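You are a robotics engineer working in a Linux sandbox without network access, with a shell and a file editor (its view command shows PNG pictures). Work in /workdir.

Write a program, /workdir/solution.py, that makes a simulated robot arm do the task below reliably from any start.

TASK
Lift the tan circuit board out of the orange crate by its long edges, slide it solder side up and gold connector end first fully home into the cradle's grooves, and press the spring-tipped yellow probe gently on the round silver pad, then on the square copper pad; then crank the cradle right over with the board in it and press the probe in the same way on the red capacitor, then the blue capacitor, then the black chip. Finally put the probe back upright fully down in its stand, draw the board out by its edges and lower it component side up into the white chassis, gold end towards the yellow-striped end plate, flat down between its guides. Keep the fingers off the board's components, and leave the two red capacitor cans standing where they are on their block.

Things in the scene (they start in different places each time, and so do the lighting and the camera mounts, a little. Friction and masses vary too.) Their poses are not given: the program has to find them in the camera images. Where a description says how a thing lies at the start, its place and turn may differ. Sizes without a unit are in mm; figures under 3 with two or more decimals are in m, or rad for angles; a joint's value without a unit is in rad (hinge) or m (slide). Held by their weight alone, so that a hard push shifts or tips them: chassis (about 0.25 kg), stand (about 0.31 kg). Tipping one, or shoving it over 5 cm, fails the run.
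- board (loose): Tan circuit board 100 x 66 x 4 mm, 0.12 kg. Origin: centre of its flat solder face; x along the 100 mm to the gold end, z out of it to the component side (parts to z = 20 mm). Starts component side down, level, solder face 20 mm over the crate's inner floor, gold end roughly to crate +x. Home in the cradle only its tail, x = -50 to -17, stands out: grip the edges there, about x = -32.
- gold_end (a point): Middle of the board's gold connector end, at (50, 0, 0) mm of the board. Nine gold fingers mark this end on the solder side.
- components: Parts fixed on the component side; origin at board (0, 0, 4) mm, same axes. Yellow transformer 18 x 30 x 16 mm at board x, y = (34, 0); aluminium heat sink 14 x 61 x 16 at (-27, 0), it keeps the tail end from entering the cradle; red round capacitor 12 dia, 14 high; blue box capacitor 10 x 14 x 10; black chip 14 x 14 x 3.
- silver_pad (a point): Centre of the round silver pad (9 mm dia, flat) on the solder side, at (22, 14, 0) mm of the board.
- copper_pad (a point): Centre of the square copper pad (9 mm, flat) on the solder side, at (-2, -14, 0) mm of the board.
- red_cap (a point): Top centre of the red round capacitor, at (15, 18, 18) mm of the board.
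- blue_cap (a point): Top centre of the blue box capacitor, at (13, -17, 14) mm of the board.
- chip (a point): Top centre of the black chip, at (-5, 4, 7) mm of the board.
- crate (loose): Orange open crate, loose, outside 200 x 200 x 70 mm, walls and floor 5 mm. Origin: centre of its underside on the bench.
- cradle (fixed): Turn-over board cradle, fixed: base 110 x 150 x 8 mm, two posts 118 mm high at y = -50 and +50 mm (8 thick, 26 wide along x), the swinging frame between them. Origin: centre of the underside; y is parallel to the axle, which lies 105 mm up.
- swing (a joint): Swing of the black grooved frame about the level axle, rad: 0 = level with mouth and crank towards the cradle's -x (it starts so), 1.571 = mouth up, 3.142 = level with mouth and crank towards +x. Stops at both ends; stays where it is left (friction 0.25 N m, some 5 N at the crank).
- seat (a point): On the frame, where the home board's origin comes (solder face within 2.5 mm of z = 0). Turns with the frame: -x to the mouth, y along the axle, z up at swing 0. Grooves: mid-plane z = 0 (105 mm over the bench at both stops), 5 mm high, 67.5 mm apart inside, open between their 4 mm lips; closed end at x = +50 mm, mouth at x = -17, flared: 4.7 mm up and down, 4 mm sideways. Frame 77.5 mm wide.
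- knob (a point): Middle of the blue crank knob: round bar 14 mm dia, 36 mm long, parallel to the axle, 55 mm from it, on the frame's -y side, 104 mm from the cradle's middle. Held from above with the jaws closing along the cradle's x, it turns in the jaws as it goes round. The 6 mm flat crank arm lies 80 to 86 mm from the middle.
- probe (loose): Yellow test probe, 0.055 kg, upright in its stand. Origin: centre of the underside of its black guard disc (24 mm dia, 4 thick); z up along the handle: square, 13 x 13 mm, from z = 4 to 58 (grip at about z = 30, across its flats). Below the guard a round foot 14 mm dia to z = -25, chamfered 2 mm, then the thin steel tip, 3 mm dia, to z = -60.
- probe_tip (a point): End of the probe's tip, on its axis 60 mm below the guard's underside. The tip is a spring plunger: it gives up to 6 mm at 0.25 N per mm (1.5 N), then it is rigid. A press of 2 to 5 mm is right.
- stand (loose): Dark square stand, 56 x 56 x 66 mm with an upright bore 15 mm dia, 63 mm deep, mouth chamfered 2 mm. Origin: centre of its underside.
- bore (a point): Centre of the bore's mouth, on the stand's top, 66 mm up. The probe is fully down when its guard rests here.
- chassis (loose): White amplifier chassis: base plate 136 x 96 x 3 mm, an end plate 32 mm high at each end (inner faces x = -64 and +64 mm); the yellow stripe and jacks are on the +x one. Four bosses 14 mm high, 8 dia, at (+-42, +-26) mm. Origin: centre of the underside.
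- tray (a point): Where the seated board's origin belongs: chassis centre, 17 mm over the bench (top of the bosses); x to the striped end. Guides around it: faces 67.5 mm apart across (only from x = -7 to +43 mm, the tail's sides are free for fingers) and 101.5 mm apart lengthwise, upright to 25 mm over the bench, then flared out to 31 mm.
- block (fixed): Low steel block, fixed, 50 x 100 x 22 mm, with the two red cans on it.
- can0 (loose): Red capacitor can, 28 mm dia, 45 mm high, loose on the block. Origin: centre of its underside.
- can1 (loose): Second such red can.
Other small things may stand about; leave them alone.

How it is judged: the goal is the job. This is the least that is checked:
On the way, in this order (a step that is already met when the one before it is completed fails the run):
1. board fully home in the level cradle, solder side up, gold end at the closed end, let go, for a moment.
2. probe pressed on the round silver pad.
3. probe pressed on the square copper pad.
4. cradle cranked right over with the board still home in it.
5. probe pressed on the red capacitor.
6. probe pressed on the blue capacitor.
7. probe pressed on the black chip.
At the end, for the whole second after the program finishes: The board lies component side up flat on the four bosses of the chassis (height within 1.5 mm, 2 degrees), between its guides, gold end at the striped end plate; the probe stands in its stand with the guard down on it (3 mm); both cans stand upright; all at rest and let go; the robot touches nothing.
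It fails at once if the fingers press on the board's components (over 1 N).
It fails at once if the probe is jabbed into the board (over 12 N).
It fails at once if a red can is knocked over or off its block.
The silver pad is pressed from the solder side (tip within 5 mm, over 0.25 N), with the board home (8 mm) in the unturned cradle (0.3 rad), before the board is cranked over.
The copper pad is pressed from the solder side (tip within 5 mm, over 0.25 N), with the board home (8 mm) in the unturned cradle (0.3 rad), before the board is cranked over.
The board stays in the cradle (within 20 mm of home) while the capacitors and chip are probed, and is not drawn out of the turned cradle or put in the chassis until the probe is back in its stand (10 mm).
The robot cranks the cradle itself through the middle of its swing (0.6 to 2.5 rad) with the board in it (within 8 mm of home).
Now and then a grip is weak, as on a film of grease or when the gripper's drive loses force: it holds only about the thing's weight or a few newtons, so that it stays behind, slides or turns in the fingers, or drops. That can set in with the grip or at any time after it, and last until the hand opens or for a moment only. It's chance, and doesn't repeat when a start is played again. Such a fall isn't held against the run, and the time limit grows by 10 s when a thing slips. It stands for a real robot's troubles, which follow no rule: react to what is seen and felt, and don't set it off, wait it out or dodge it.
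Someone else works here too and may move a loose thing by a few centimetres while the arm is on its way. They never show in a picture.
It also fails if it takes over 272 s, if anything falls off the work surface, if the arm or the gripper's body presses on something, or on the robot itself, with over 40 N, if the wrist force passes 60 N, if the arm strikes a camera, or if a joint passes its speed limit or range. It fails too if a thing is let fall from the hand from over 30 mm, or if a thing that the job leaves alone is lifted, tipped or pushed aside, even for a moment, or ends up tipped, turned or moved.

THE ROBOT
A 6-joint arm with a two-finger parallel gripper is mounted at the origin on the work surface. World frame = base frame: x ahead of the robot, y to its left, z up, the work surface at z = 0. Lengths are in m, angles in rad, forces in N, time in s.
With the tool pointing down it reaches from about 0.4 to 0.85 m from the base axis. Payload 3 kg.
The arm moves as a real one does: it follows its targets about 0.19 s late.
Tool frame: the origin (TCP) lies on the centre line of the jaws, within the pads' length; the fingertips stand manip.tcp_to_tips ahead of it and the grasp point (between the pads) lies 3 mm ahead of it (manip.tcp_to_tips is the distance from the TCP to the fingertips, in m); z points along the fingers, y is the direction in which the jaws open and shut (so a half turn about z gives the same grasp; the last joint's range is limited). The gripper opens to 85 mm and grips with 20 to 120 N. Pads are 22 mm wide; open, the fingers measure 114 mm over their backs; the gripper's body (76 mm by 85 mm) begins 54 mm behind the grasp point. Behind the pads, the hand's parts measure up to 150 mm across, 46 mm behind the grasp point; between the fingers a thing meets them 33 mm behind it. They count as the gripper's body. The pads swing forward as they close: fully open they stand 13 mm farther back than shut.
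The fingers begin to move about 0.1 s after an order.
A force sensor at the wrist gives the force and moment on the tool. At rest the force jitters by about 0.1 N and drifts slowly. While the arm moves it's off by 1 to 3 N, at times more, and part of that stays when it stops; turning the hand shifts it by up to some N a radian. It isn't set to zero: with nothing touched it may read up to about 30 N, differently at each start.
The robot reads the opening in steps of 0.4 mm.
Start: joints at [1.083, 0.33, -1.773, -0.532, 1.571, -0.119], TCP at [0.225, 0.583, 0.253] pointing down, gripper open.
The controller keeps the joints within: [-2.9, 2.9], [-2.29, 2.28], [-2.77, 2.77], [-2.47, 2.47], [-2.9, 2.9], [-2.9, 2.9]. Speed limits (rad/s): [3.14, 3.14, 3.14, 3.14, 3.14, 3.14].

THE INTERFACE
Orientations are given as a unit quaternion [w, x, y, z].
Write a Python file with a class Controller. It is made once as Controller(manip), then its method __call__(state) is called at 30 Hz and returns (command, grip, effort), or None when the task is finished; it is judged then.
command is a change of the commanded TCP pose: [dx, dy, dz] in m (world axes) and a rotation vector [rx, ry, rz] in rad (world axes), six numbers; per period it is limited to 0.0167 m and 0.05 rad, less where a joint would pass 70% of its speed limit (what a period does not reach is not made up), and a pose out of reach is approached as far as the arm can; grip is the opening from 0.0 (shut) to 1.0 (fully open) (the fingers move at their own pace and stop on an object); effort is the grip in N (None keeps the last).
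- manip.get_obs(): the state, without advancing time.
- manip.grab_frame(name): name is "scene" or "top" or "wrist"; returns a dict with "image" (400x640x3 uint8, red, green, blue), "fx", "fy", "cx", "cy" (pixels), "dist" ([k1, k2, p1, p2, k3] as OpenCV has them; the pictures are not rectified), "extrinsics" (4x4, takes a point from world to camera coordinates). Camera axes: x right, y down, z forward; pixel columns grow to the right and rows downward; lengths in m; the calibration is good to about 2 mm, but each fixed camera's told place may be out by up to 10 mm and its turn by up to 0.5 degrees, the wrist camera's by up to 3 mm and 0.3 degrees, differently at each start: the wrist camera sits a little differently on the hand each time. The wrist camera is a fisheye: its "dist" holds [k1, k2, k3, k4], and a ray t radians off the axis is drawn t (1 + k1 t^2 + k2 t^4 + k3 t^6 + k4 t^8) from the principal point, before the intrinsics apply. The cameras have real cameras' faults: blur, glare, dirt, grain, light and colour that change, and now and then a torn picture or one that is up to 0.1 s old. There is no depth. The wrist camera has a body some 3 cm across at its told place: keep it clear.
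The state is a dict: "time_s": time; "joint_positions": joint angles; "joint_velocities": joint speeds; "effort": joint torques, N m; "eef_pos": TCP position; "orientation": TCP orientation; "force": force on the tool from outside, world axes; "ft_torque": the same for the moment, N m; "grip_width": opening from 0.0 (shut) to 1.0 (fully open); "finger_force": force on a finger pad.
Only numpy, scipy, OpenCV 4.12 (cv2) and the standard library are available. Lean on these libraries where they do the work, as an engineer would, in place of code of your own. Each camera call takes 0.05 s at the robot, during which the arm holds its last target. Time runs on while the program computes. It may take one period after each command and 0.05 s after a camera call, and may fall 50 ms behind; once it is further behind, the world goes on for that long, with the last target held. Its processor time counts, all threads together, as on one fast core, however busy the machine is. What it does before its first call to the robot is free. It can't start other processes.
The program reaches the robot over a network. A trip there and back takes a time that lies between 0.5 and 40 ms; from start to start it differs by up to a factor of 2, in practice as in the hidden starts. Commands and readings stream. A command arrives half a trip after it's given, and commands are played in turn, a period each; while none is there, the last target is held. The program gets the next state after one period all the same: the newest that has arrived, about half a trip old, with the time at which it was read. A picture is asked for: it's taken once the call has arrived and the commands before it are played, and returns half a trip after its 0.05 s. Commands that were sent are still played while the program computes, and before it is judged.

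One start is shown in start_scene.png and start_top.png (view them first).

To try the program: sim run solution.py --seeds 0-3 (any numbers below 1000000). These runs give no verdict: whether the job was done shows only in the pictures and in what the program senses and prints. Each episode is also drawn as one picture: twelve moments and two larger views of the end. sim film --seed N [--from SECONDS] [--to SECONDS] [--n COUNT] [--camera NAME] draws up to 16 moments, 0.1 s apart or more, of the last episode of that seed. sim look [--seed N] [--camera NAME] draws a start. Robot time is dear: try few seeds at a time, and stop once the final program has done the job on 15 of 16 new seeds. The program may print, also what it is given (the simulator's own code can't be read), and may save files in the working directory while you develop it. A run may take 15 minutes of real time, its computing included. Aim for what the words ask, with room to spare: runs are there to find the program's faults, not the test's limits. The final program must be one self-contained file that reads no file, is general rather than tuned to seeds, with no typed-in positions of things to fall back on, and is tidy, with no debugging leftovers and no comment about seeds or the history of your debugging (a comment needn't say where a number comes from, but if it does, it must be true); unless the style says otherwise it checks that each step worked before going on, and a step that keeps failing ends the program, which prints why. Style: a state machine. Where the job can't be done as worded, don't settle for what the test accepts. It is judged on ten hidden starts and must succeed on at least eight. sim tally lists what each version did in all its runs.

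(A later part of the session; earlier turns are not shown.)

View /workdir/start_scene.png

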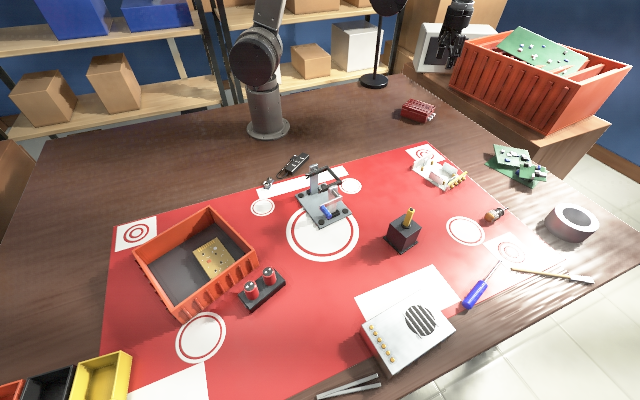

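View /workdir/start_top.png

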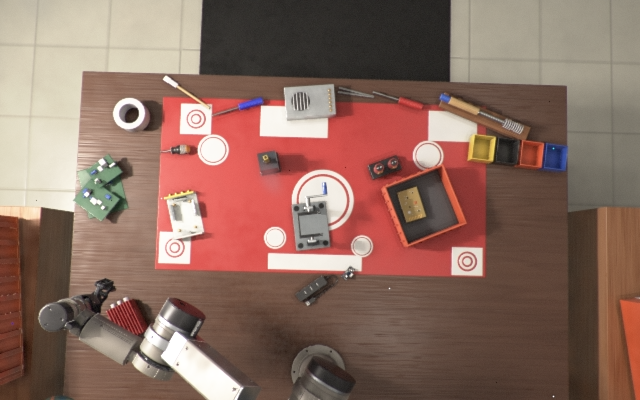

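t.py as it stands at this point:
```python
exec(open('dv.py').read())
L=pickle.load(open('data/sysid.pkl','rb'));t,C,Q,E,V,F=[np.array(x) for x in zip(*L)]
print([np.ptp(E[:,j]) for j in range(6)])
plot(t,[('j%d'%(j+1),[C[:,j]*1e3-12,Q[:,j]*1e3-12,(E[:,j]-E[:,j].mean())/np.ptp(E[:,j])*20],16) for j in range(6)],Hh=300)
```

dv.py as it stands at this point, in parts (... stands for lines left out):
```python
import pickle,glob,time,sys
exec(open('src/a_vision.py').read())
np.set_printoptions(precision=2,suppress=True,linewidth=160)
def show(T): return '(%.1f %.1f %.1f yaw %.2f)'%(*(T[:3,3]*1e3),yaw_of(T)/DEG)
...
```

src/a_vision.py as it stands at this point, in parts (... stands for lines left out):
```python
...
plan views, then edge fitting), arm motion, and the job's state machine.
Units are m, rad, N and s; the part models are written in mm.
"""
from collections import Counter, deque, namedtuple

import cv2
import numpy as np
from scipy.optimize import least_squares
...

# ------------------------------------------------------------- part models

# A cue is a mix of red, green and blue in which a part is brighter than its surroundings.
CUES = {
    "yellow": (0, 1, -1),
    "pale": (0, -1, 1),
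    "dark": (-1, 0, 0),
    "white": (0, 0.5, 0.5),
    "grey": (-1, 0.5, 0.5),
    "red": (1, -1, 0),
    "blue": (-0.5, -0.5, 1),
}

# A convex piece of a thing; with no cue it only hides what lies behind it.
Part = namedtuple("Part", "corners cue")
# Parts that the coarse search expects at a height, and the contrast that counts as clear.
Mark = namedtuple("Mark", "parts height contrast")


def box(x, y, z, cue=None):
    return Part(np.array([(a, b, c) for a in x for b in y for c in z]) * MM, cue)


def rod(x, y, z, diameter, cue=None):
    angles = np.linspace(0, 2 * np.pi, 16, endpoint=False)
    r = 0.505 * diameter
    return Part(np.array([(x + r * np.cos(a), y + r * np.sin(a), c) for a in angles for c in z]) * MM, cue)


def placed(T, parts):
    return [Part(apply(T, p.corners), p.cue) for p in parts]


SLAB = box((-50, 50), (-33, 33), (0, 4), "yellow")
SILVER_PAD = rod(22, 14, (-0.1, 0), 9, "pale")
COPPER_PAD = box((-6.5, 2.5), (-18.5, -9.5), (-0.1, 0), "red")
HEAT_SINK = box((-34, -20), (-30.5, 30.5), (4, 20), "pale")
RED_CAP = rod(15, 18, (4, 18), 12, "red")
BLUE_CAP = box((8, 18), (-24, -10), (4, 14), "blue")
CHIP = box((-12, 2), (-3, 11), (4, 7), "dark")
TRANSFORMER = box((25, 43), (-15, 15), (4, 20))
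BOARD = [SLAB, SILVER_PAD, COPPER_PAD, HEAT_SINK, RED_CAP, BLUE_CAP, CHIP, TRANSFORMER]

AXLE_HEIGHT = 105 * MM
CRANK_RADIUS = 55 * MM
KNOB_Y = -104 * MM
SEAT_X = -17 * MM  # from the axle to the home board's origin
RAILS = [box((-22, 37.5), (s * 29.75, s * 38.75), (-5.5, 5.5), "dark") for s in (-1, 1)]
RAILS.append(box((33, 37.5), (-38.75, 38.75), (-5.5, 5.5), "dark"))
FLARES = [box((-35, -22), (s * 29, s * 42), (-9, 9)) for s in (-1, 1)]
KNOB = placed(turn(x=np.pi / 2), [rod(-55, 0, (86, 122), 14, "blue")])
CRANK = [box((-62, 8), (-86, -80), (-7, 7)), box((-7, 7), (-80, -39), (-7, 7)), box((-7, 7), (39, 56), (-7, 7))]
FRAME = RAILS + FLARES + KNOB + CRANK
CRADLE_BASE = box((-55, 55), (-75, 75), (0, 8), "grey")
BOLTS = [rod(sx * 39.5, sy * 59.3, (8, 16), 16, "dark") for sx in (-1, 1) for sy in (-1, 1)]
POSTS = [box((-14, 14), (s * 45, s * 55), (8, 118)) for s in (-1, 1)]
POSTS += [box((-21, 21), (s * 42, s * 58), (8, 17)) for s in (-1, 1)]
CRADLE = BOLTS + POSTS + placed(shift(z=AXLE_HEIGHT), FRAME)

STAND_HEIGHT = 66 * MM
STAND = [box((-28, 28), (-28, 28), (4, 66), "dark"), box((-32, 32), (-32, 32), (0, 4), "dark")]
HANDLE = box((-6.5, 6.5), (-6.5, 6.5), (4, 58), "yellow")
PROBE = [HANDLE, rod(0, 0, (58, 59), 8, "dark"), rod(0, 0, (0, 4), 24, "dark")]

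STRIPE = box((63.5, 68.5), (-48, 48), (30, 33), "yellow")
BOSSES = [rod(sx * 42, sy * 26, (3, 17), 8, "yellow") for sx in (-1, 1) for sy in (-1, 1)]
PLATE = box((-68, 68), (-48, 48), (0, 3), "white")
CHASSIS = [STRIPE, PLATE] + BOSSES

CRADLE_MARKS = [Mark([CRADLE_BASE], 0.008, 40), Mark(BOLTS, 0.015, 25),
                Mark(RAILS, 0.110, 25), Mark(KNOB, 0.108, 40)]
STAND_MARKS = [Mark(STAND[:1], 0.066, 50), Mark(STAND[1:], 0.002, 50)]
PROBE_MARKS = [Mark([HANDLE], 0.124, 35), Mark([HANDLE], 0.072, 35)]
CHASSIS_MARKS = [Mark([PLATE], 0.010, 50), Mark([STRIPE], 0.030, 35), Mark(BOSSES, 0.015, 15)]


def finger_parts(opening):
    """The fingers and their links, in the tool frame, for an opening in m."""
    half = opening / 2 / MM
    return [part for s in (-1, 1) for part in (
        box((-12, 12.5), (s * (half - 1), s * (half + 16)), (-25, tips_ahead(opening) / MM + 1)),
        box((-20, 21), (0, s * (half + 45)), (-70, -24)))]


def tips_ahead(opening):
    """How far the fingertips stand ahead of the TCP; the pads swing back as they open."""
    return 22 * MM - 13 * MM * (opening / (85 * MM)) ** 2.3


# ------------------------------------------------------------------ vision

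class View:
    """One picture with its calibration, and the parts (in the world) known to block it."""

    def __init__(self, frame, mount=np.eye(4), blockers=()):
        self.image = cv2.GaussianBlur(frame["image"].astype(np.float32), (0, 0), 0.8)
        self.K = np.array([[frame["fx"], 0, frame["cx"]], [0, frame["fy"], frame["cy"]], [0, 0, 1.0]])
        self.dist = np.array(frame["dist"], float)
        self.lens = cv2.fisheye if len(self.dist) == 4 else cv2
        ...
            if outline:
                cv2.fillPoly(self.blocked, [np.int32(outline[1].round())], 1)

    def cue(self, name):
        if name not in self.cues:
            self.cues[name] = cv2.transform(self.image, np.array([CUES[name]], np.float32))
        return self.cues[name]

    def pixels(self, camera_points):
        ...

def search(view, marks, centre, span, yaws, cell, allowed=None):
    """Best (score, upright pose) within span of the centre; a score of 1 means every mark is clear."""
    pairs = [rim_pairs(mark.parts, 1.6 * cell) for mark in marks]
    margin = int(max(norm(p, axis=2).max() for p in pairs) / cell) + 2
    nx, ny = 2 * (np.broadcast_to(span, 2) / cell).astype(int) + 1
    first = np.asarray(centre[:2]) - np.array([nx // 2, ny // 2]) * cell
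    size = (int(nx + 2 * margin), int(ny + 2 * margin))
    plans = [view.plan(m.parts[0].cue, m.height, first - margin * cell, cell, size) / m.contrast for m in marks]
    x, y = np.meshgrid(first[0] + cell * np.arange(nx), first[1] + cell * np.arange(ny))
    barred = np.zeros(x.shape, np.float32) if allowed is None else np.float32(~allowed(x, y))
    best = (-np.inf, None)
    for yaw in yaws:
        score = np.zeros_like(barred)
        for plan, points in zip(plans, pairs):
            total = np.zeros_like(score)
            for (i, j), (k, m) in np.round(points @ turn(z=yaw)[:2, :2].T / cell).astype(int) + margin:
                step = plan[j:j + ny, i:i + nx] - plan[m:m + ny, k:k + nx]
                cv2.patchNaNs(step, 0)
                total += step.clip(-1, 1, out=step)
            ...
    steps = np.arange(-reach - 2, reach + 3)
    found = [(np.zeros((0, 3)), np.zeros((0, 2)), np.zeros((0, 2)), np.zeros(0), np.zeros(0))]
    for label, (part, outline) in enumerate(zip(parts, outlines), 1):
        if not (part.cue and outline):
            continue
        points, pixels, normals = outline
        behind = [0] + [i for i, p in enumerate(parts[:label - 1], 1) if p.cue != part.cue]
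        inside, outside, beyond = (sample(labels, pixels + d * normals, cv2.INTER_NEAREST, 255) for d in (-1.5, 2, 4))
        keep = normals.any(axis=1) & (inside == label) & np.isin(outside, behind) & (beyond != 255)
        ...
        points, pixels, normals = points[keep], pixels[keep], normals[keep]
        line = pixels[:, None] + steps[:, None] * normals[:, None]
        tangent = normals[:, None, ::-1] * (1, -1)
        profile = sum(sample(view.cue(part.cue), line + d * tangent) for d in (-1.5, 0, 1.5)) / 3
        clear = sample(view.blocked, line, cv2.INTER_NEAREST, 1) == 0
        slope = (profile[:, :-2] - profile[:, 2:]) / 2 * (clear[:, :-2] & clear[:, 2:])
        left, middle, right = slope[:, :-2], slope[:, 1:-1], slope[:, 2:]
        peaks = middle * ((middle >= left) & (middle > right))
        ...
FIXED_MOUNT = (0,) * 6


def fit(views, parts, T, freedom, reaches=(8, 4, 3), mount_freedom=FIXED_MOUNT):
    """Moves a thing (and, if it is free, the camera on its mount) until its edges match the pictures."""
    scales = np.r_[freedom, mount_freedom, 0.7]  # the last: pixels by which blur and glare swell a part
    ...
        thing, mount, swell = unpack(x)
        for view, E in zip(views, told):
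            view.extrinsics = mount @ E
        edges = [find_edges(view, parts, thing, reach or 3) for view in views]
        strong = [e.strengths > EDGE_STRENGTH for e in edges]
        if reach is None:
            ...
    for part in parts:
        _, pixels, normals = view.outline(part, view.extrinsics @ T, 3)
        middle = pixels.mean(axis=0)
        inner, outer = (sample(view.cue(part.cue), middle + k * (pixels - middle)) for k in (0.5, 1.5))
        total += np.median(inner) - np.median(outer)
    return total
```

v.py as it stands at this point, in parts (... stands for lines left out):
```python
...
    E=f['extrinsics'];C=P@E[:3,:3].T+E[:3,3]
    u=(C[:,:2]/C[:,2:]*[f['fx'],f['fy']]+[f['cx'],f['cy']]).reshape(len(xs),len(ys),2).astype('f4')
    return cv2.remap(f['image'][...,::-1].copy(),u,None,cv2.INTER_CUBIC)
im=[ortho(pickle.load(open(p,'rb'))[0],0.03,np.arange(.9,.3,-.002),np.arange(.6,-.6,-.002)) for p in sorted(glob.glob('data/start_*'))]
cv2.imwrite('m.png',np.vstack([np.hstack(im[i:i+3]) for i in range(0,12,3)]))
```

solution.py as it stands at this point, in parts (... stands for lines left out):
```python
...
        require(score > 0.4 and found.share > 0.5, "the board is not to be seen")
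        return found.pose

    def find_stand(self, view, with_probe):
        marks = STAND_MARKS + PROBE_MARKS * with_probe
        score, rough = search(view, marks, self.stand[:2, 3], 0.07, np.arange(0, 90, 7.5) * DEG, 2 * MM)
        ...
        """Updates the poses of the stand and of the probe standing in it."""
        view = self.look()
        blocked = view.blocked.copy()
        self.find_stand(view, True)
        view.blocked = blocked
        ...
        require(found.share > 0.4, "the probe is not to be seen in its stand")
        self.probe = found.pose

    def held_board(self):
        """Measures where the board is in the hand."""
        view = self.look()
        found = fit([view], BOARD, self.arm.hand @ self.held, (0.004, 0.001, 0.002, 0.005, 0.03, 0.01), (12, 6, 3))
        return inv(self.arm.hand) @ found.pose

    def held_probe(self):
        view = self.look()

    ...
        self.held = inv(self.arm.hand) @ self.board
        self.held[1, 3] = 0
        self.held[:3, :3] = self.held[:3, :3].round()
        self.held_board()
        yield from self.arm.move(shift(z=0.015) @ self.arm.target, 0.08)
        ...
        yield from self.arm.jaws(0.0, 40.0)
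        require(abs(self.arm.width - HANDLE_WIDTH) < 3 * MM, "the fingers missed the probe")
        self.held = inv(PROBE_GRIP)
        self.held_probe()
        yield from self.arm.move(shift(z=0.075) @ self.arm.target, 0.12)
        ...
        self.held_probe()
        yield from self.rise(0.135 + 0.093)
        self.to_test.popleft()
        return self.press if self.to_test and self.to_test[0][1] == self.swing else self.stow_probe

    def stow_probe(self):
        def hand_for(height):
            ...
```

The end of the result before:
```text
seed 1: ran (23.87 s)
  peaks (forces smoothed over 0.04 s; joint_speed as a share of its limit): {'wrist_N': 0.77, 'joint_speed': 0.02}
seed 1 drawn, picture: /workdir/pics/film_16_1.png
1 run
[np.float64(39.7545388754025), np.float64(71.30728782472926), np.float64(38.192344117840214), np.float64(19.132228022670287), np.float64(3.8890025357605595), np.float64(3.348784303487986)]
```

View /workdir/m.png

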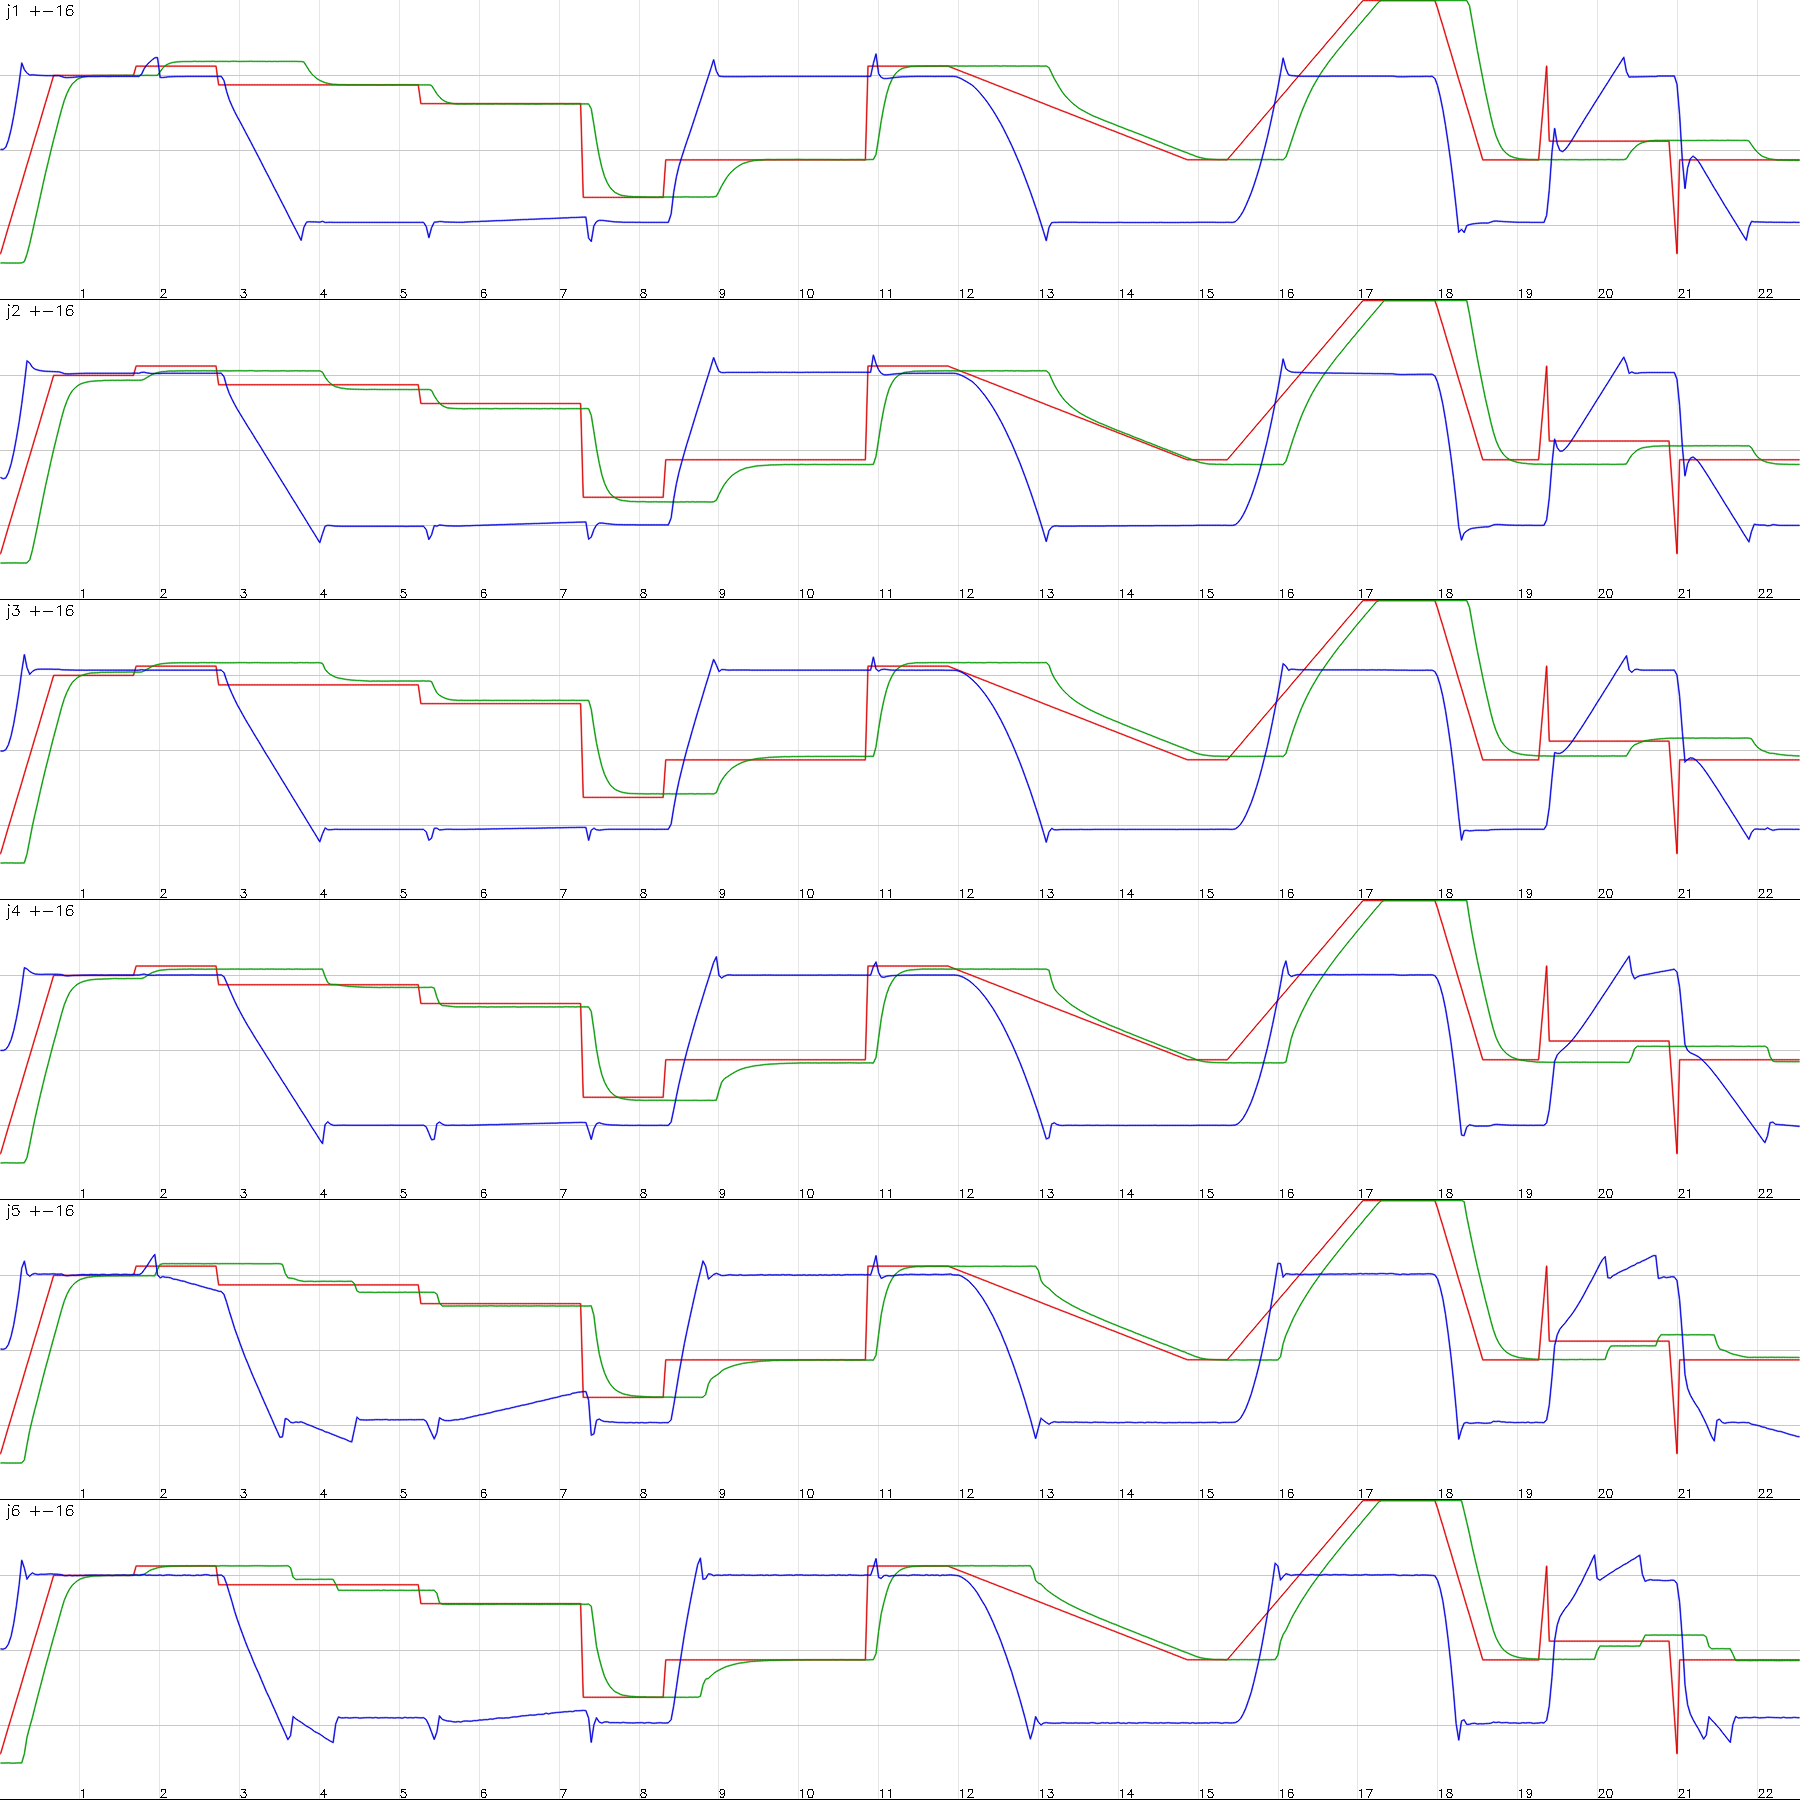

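```bash
cd /workdir; cat > t.py <<'E'
exec(open('dv.py').read())
ims=[]
def crop(im,x,y,k): 
    im=im[int((y-75)*k):int((y+75)*k),int((x-62)*k):int((x+62)*k)]; return cv2.convertScaleAbs(im,alpha=250/np.percentile(im,99.5))
for run,ids,held in [(8995240037,(18,33),(16,33)),(8995670514,(14,29),(20,33))]:
    fr,calls,log,said=load(run)
    for i in ids:
        c=calls[i];v=view_of(fr,c);ims.append(crop(draw(v,fr[c[1][0]]['f'],PROBE+placed(shift(z=-.066),[]),c[4][0],4,False),285,215,4))
    for i in held:
        f=fr[i];im=cv2.resize(f['f']['image'][...,::-1],None,fx=3,fy=3,interpolation=cv2.INTER_CUBIC)
        v=View(f['f'],f['mount'])
        for p in PROBE+[rod(0,0,(-23,0),14),rod(0,0,(-60,-25),3)]:
            o=v.outline(p,v.extrinsics@f['hand']@f['held'],4)
            for q in o[1]: cv2.circle(im,tuple(np.int32((q+.5)*3)),1,(0,255,0),-1)
        im=cv2.convertScaleAbs(im[3*180:3*380,3*185:3*185+496],alpha=1.7);ims.append(im)
tile(ims,4)
E
python3 t.py
```

View /workdir/m.png

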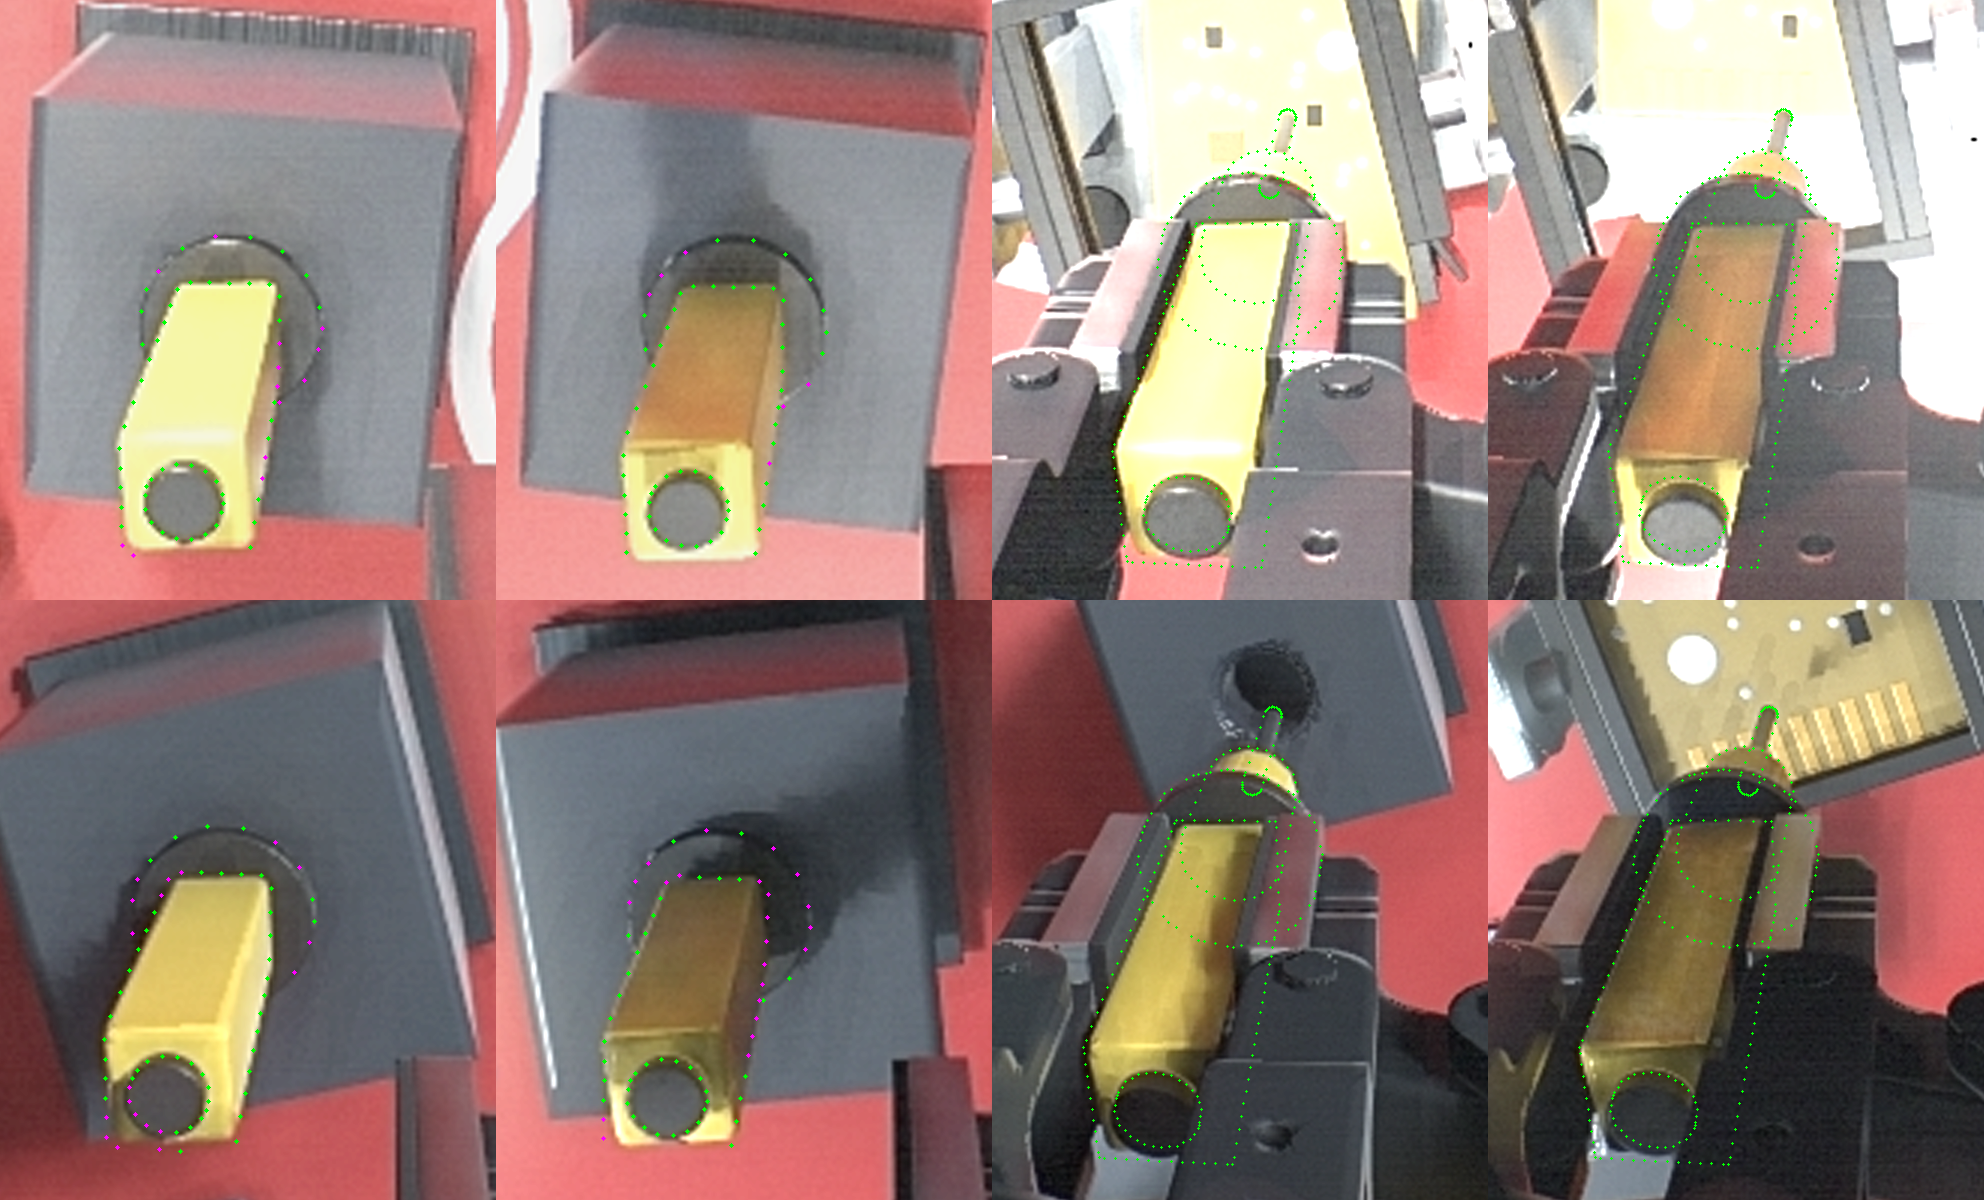

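```bash
cd /workdir; python3 - <<'E'
s=open('src/a_vision.py').read()
a=s.index('# A cue is a mix');b=s.index('# ------------------------------------------------------------------ vision')
s=s[:a]+'''# A cue is a mix of red, green and blue in which a part is brighter than its surroundings.
YELLOW, PALE, RED, GREY, BLUE = (0, 1, -1), (0, -1, 1), (1, -1, 0), (-1, 0.5, 0.5), (-0.5, -0.5, 1)
DARK, BRIGHT = (-1, 0, 0), (0, 0.6, 0)

# A convex piece of a thing; without cues it only hides what lies behind it.
Part = namedtuple("Part", "corners cues")
# Outlines that the coarse search expects at a height, and the contrast that counts as clear.
Mark = namedtuple("Mark", "parts height contrast cues")


def prism(outline, z, *cues):
    return Part(np.array([(x, y, c) for x, y in outline for c in z]) * MM, cues)


def box(x, y, z, *cues):
    return prism([(a, b) for a in x for b in y], z, *cues)


def rod(x, y, z, diameter, *cues):
    angles = np.linspace(0, 2 * np.pi, 16, endpoint=False)
    return prism(np.c_[np.cos(angles), np.sin(angles)] * 0.505 * diameter + (x, y), z, *cues)


def placed(T, parts):
    return [Part(apply(T, p.corners), p.cues) for p in parts]


def mark(parts, height, contrast, *cues):
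    return Mark(parts, height, contrast, cues or parts[0].cues)


SIDES = (-1, 1)

SLAB = box((-50, 50), (-33, 33), (0, 4), YELLOW, BRIGHT)
PADS = [rod(22, 14, (-0.1, 0), 9, PALE), box((-6.5, 2.5), (-18.5, -9.5), (-0.1, 0), RED)]
COMPONENTS = [rod(15, 18, (4, 18), 12, RED), box((8, 18), (-24, -10), (4, 14), BLUE),
              box((-12, 2), (-3, 11), (4, 7), DARK)]
BULKY = [box((-34, -20), (-30.5, 30.5), (4, 20)), box((25, 43), (-15, 15), (4, 20))]
BOARD = [SLAB] + PADS + COMPONENTS + BULKY

AXLE_HEIGHT = 105 * MM
CRANK_RADIUS = 55 * MM
KNOB_Y = -104 * MM
SEAT_X = -17 * MM  # from the axle to the home board's origin
RAILS = [box((-22, 37.5), (s * 29.75, s * 38.75), (-5.5, 5.5), DARK) for s in SIDES]
RAILS.append(box((33, 37.5), (-38.75, 38.75), (-5.5, 5.5), DARK))
FLARES = [box((-35, -22), (s * 29, s * 42), (-9, 9)) for s in SIDES]
KNOB = placed(turn(x=np.pi / 2), [rod(-55, 0, (86, 122), 14, BLUE)])
CRANK = [box((-62, 8), (-86, -80), (-7, 7.5)), box((-7, 7), (-80, -39), (-7, 7)), box((-7, 7), (39, 56), (-7, 7))]
FRAME = RAILS + FLARES + KNOB + CRANK
CRADLE_BASE = box((-55, 55), (-75, 75), (0, 8), GREY)
BOLTS = [rod(sx * 39.5, sy * 59.3, (8, 16), 16, DARK) for sx in SIDES for sy in SIDES]
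POSTS = [box((-14, 14), (s * 45, s * 55), (8, 118)) for s in SIDES]
POSTS += [box((-21, 21), (s * 42, s * 58), (8, 17)) for s in SIDES]
CRADLE = BOLTS + POSTS + placed(shift(z=AXLE_HEIGHT), FRAME)

STAND_HEIGHT = 66 * MM
STAND_TOP = box((-28, 28), (-28, 28), (65.9, 66), GREY, DARK)
STAND_FOOT = box((-32, 32), (-32, 32), (0, 4), DARK, GREY)
STAND = [STAND_TOP, box((-27.5, 27.5), (-27.5, 27.5), (4, 65)), STAND_FOOT]
HANDLE = prism([(sx * a, sy * b) for a, b in ((6.5, 5.6), (5.6, 6.5)) for sx in SIDES for sy in SIDES], (4, 58), YELLOW)
PROBE_TOP = [HANDLE, rod(0, 0, (58, 59), 8, PALE)]
PROBE = PROBE_TOP + [rod(0, 0, (0, 4), 24, DARK), rod(0, 0, (-24, 0), 14, YELLOW)]

STRIPE = box((63.5, 68.5), (-48, 48), (30, 33), YELLOW)
BOSSES = [rod(sx * 42, sy * 26, (10, 17), 8, YELLOW) for sx in SIDES for sy in SIDES]
PLATE = box((-68, 68), (-48, 48), (0, 3), BRIGHT)
CHASSIS = [STRIPE, PLATE, box((-68, -64), (-48, 48), (3, 32))] + BOSSES

CRATE_MARKS = [mark([box((-93, 93), (-93, 93), (0, 1))], 0.040, 50, DARK)]
CRADLE_MARKS = [mark([CRADLE_BASE], 0.008, 40), mark(BOLTS, 0.015, 25), mark(RAILS, 0.110, 25), mark(KNOB, 0.108, 40)]
STAND_MARKS = [mark([STAND_TOP], 0.066, 50), mark([STAND_FOOT], 0.002, 50)]
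PROBE_MARKS = [mark([HANDLE], 0.124, 35), mark([HANDLE], 0.072, 35)]
CHASSIS_MARKS = [mark([PLATE], 0.010, 30), mark([STRIPE], 0.030, 35), mark(BOSSES, 0.015, 15)]


def tips_ahead(opening):
    """How far the fingertips stand ahead of the TCP; the pads swing back as they open."""
    return 22 * MM - 13 * MM * (max(opening, 0) / (85 * MM)) ** 2.3


def finger_parts(opening):
    """The pads, the fingers, their links and the palm, in the tool frame."""
    half, tip = opening / 2 / MM, tips_ahead(opening) / MM
    parts = [box((-38, 38), (-43, 43), (-90, -78))]
    for s in SIDES:
        links = [box((-20, 20), (s * (half + 3), s * (half + 45)), (tip - 60, tip - 46)),
                 box((-20, 20), (s * 8, s * 65), (-85, -80))]
        parts += [box((-11.5, 11.5), (s * (half + 0.5), s * (half + 9)), (tip - 38, tip + 0.5)),
                  box((-14, 14), (s * (half + 2), s * (half + 20)), (tip - 56, tip - 30)),
                  Part(np.vstack([link.corners for link in links]), ())]
    return parts


'''+s[b:]
s=s.replace('''        self.image = cv2.GaussianBlur(frame["image"].astype(np.float32), (0, 0), 0.8)
''','''        image = frame["image"].astype(np.float32)
        gain = 200 / max(np.percentile(image[::8, ::8].max(axis=2), 90), 50)
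        self.image = cv2.GaussianBlur(image * np.float32(gain), (0, 0), 0.8)
''')
s=s.replace('''    def cue(self, name):
        if name not in self.cues:
            self.cues[name] = cv2.transform(self.image, np.array([CUES[name]], np.float32))
        return self.cues[name]''','''    def cue(self, mix):
        if mix not in self.cues:
            self.cues[mix] = cv2.transform(self.image, np.array([mix], np.float32))
        return self.cues[mix]''')
s=s.replace("rim_pairs(mark.parts, 1.6 * cell) for mark in marks","rim_pairs(m.parts, 1.6 * cell) for m in marks")
s=s.replace("plans = [view.plan(m.parts[0].cue, m.height, first - margin * cell, cell, size) / m.contrast for m in marks]","plans = [[view.plan(cue, m.height, first - margin * cell, cell, size) / m.contrast for cue in m.cues]\n             for m in marks]")
s=s.replace("for plan, points in zip(plans, pairs):","for layers, points in zip(plans, pairs):")
s=s.replace("step = plan[j:j + ny, i:i + nx] - plan[m:m + ny, k:k + nx]","step = reduce(np.maximum, (p[j:j + ny, i:i + nx] - p[m:m + ny, k:k + nx] for p in layers))")
s=s.replace("from collections import Counter, deque, namedtuple\n","from collections import Counter, deque, namedtuple\nfrom functools import reduce\n")
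s=s.replace("if not (part.cue and outline)","if not (part.cues and outline)").replace("if p.cue != part.cue]","if p.cues[:1] != part.cues[:1]]")
s=s.replace('''        profile = sum(sample(view.cue(part.cue), line + d * tangent) for d in (-1.5, 0, 1.5)) / 3
''','''        profiles = np.array([sum(sample(view.cue(cue), line + d * tangent) for d in (-1.5, 0, 1.5)) / 3
                             for cue in part.cues])
''').replace("slope = (profile[:, :-2] - profile[:, 2:]) / 2 *","slope = (profiles[..., :-2] - profiles[..., 2:]).max(axis=0) / 2 *")
s=s.replace("sample(view.cue(part.cue), middle","sample(view.cue(part.cues[0]), middle")
s=s.replace("def fit(views, parts, T, freedom, reaches=(8, 4, 3), mount_freedom=FIXED_MOUNT):","def fit(views, parts, T, freedom, reaches=(8, 4, 3), mount_freedom=FIXED_MOUNT, spacing=5):").replace("thing, reach or 3)","thing, reach or 3, spacing)")
open('src/a_vision.py','w').write(s)
E
cat > t.py <<'E'
exec(open('dv.py').read())
reach=lambda x,y:(np.hypot(x,y)>0.36)&(np.hypot(x,y)<0.85)&(x>0.15)
for p in sorted(glob.glob('data/start_*')):
    f=pickle.load(open(p,'rb'))[0]; v=View(f); out=[]
    for marks,yaws in [(CRADLE_MARKS,np.arange(0,360,10)),([mark([SLAB],0.025,40,YELLOW)],np.arange(0,180,12)),(STAND_MARKS+PROBE_MARKS,np.arange(0,90,15)),(CHASSIS_MARKS,np.arange(0,360,10)),(CRATE_MARKS,np.arange(0,90,5))]:
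        s,T=search(v,marks,(0.53,0),(.32,.62),yaws*DEG,0.004,reach); out.append('%.2f (%.0f %.0f %.0f)'%(s,*T[:2,3]*1e3,yaw_of(T)/DEG))
    print(*out)
ims=[]
def V(f): return View(f['f'],f['mount'],placed(f['hand'],finger_parts(f['width'])))
for run in (8995240037,8995670514):
    fr,calls,log,said=load(run)
    for c in calls:
        f=fr[c[1][0]]
        if c[0]=='find_stand':
            v=V(f); empty=f['who']=='stow_probe'
            if empty: v.block(placed(f['hand']@f['held'],PROBE))
            s,T=search(v,STAND_MARKS+PROBE_MARKS*(not empty),c[4][0][:2,3],.07,np.arange(0,90,7.5)*DEG,.002)
            if not empty: v.block(placed(T@shift(z=.066),[rod(0,0,(0,58),20)]))
            r=fit([v],STAND,T,ON_BENCH); o=''
            if not empty:
                v=V(f); fs=[fit([v],PROBE_TOP,r.pose@shift(z=.066)@turn(z=a*DEG),(.002,.002,0,0,0,.5),(5,3,2),spacing=3) for a in (0,22,45,67)]
                o=' '.join('%.1f(%.2f)'%(yaw_of(x.pose)/DEG%90,x.share) for x in fs)+show(max(fs,key=lambda x:x.share).pose)
            print(c[1],'%.2f'%s,show(r.pose),'%.2f'%r.share,r.count,o)
    for i,f in enumerate(fr):
        if f['who']=='held_probe' and i%3==0:
            v=V(f); r=fit([v],PROBE,f['hand']@f['held'],(.002,.0005,.004,.005,.03,.02),(8,4,3)); print('probe',i,full(PROBE_GRIP_:=inv(f['hand']@f['held'])@r.pose),'tip',apply(PROBE_GRIP_,(0,0,-.06))*1e3,'%.2f'%r.share,r.count)
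        if f['who']=='held_board' and i<12:
            v=V(f); r=fit([v],BOARD,f['hand']@f['held'],(0.004, 0.001, 0.003, 0.005, 0.05, 0.01), (12, 6, 3)); print('board',i,full(inv(f['hand'])@r.pose),'%.2f'%r.share,r.count)
    for i in (1,6,8,15):
        v=V(fr[i]); im=cv2.convertScaleAbs(fr[i]['f']['image'][...,::-1],alpha=1.6); cv2.drawContours(im,cv2.findContours(v.blocked,0,1)[0],-1,(0,255,0)); ims.append(im[160:])
tile(ims,2)
E
python3 t.py
```

View /workdir/m.png

```text
0.87 (458 96 90) 0.89 (550 368 0) 0.76 (626 -252 75) 0.65 (562 -412 -10) 1.00 (542 352 65)
0.70 (558 88 80) 0.99 (542 360 120) 0.66 (682 196 0) 0.65 (414 -344 0) 0.99 (546 360 10)
0.79 (606 -20 100) 0.85 (450 -292 36) 0.74 (622 -312 0) 0.79 (434 436 10) 1.00 (446 -312 15)
0.81 (602 4 90) 0.79 (486 -208 0) 0.77 (658 216 0) 0.79 (518 320 -20) 0.98 (474 -236 0)
0.84 (454 -4 90) 0.83 (438 -284 84) 0.75 (582 232 45) 0.69 (394 248 -10) 1.00 (414 -268 0)
0.84 (554 -112 90) 0.95 (490 300 12) 0.72 (582 -260 0) 0.81 (554 -384 -20) 1.00 (506 308 10)
0.79 (546 56 70) 0.82 (402 -220 24) 0.82 (586 240 45) 0.81 (578 400 -10) 1.00 (426 -244 30)
0.83 (458 100 80) 0.98 (402 428 168) 0.76 (682 -204 0) 0.72 (566 -268 10) 1.00 (410 436 10)
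0.88 (502 72 80) 0.89 (534 -176 0) 0.71 (494 276 45) 0.68 (434 324 -10) 1.00 (518 -184 60)
0.74 (462 108 70) 0.90 (462 380 120) 0.77 (626 172 0) 0.81 (518 -380 20) 0.99 (470 380 20)
0.80 (546 20 90) 0.87 (486 -364 132) 0.80 (662 148 45) 0.73 (494 220 10) 0.99 (498 -360 30)
0.73 (570 -56 100) 0.71 (338 -384 96) 0.65 (602 140 0) 0.63 (350 260 -10) 0.93 (338 -392 15)
[12] 0.73 (618.5 -315.1 0.0 yaw 85.72) 0.95 88 3.1(1.00) 3.2(1.00) 3.5(1.00) 1.9(1.00)(618.2 -314.5 66.0 yaw 93.09)
[13] 0.70 (618.9 -315.0 0.0 yaw 85.68) 0.91 86 5.5(0.88) 5.4(0.88) 5.2(0.89) 50.8(0.46)(618.4 -314.8 66.0 yaw 95.24)
[20] 0.66 (616.7 -315.7 0.0 yaw 85.67) 0.80 70 
[21] 0.64 (616.5 -314.9 0.0 yaw 85.62) 0.87 77 
[23] 0.70 (617.4 -316.3 0.0 yaw 85.58) 0.86 82 7.5(0.95) 7.6(0.96) 7.9(0.96) 50.3(0.53)(617.3 -316.1 66.0 yaw 97.63)
[27] 0.73 (617.1 -316.7 0.0 yaw -4.25) 0.91 84 5.6(0.92) 5.6(0.92) 14.4(0.89) 43.8(0.53)(617.2 -316.6 66.0 yaw 5.56)
[28] 0.72 (616.9 -316.5 0.0 yaw -4.26) 0.98 93 5.2(0.93) 5.4(0.94) 5.6(0.91) 59.5(0.58)(617.1 -315.9 66.0 yaw 5.36)
[37] 0.74 (614.4 -315.2 0.0 yaw -4.23) 0.99 83 
[38] 0.67 (614.4 -315.1 0.0 yaw 85.68) 0.98 87 
[40] 0.73 (614.6 -315.9 0.0 yaw -4.39) 0.98 93 4.0(0.98) 4.1(0.98) 6.8(0.93) 57.7(0.63)(614.7 -315.5 66.0 yaw 4.02)
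board 8 (33.1 0.3 4.0 r [-0.03 -0.24 -0.53]) 0.89 181
board 9 (33.0 0.1 5.4 r [-0.04 -0.94 -0.5 ]) 0.80 163
board 10 (31.9 0.5 10.3 r [-0.65 -6.16  0.04]) 0.96 191
probe 15 (0.6 -0.5 1.5 r [0.02 0.91 0.36]) tip [ -0.4   -0.44 -58.46] 1.00 24
probe 18 (0.2 -0.4 0.2 r [-0.01  0.42  0.39]) tip [ -0.26  -0.41 -59.78] 0.85 23
probe 30 (0.9 -0.4 3.3 r [ 0.13 -0.14  0.21]) tip [  1.05  -0.31 -56.68] 0.96 24
probe 33 (1.0 -0.4 3.2 r [0.21 0.17 0.17]) tip [  0.82  -0.14 -56.82] 1.00 25
probe 36 (1.3 -0.6 3.8 r [0.06 0.25 0.2 ]) tip [  0.99  -0.57 -56.17] 0.96 25
probe 39 (0.8 -0.5 3.1 r [ 0.13 -0.24  0.11]) tip [  1.03  -0.32 -56.92] 1.00 25
[10] 0.69 (687.7 178.7 0.0 yaw 75.65) 0.98 89 61.9(0.97) 63.8(0.93) 61.7(0.97) 61.8(0.97)(687.7 179.1 66.0 yaw 61.90)
[11] 0.62 (687.8 179.0 0.0 yaw 75.61) 0.98 107 63.3(0.90) 63.2(0.90) 30.3(0.67) 63.2(0.90)(687.6 179.3 66.0 yaw 63.28)
[18] 0.56 (685.7 177.2 0.0 yaw 75.62) 0.97 97 
[19] 0.55 (685.7 177.3 0.0 yaw 75.61) 0.97 102 
[21] 0.64 (686.6 176.9 0.0 yaw 75.77) 0.97 110 77.3(0.94) 77.3(0.94) 0.2(0.84) 76.2(0.94)(686.5 177.5 66.0 yaw 77.35)
[25] 0.63 (686.1 176.7 0.0 yaw 75.71) 0.93 86 72.8(0.94) 72.9(0.94) 21.8(0.53) 72.7(0.94)(686.6 176.9 66.0 yaw 72.82)
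[26] 0.56 (684.7 176.3 0.0 yaw 75.63) 0.72 79 76.1(0.88) 76.3(0.86) 28.6(0.53) 75.9(0.88)(686.4 177.0 66.0 yaw 76.14)
[35] 0.56 (682.2 176.2 0.0 yaw 75.67) 0.71 72 
[36] 0.56 (682.2 176.2 0.0 yaw 75.66) 0.71 72 
[37] 0.56 (682.2 176.2 0.0 yaw 75.71) 0.71 72 
[38] 0.57 (682.2 176.2 0.0 yaw 75.68) 0.71 72 
[39] 0.56 (682.2 176.2 0.0 yaw 75.69) 0.71 72 
board 6 (33.1 0.2 5.3 r [-0.03  0.07  0.25]) 0.99 201
board 7 (33.2 0.3 5.6 r [ 0.15 -0.22  0.21]) 0.99 201
board 8 (33.2 0.4 5.7 r [ 0.   -0.42  0.24]) 0.98 198
probe 12 (0.4 -0.1 1.8 r [-0.03  0.76  0.11]) tip [ -0.36  -0.12 -58.19] 0.62 15
probe 15 (0.8 -0.3 3.3 r [-0.08  1.51  0.38]) tip [ -0.76  -0.4  -56.72] 0.91 21
probe 27 (1.1 0.1 2.3 r [-0.03 -0.66  0.39]) tip [  1.84   0.09 -57.67] 0.44 11
probe 30 (0.4 -0.4 1.1 r [-0.05  0.36  0.5 ]) tip [ -0.    -0.49 -58.87] 0.84 21
probe 33 (0.6 -0.1 0.8 r [-0.04 -0.11  0.31]) tip [  0.72  -0.15 -59.22] 0.64 18
```

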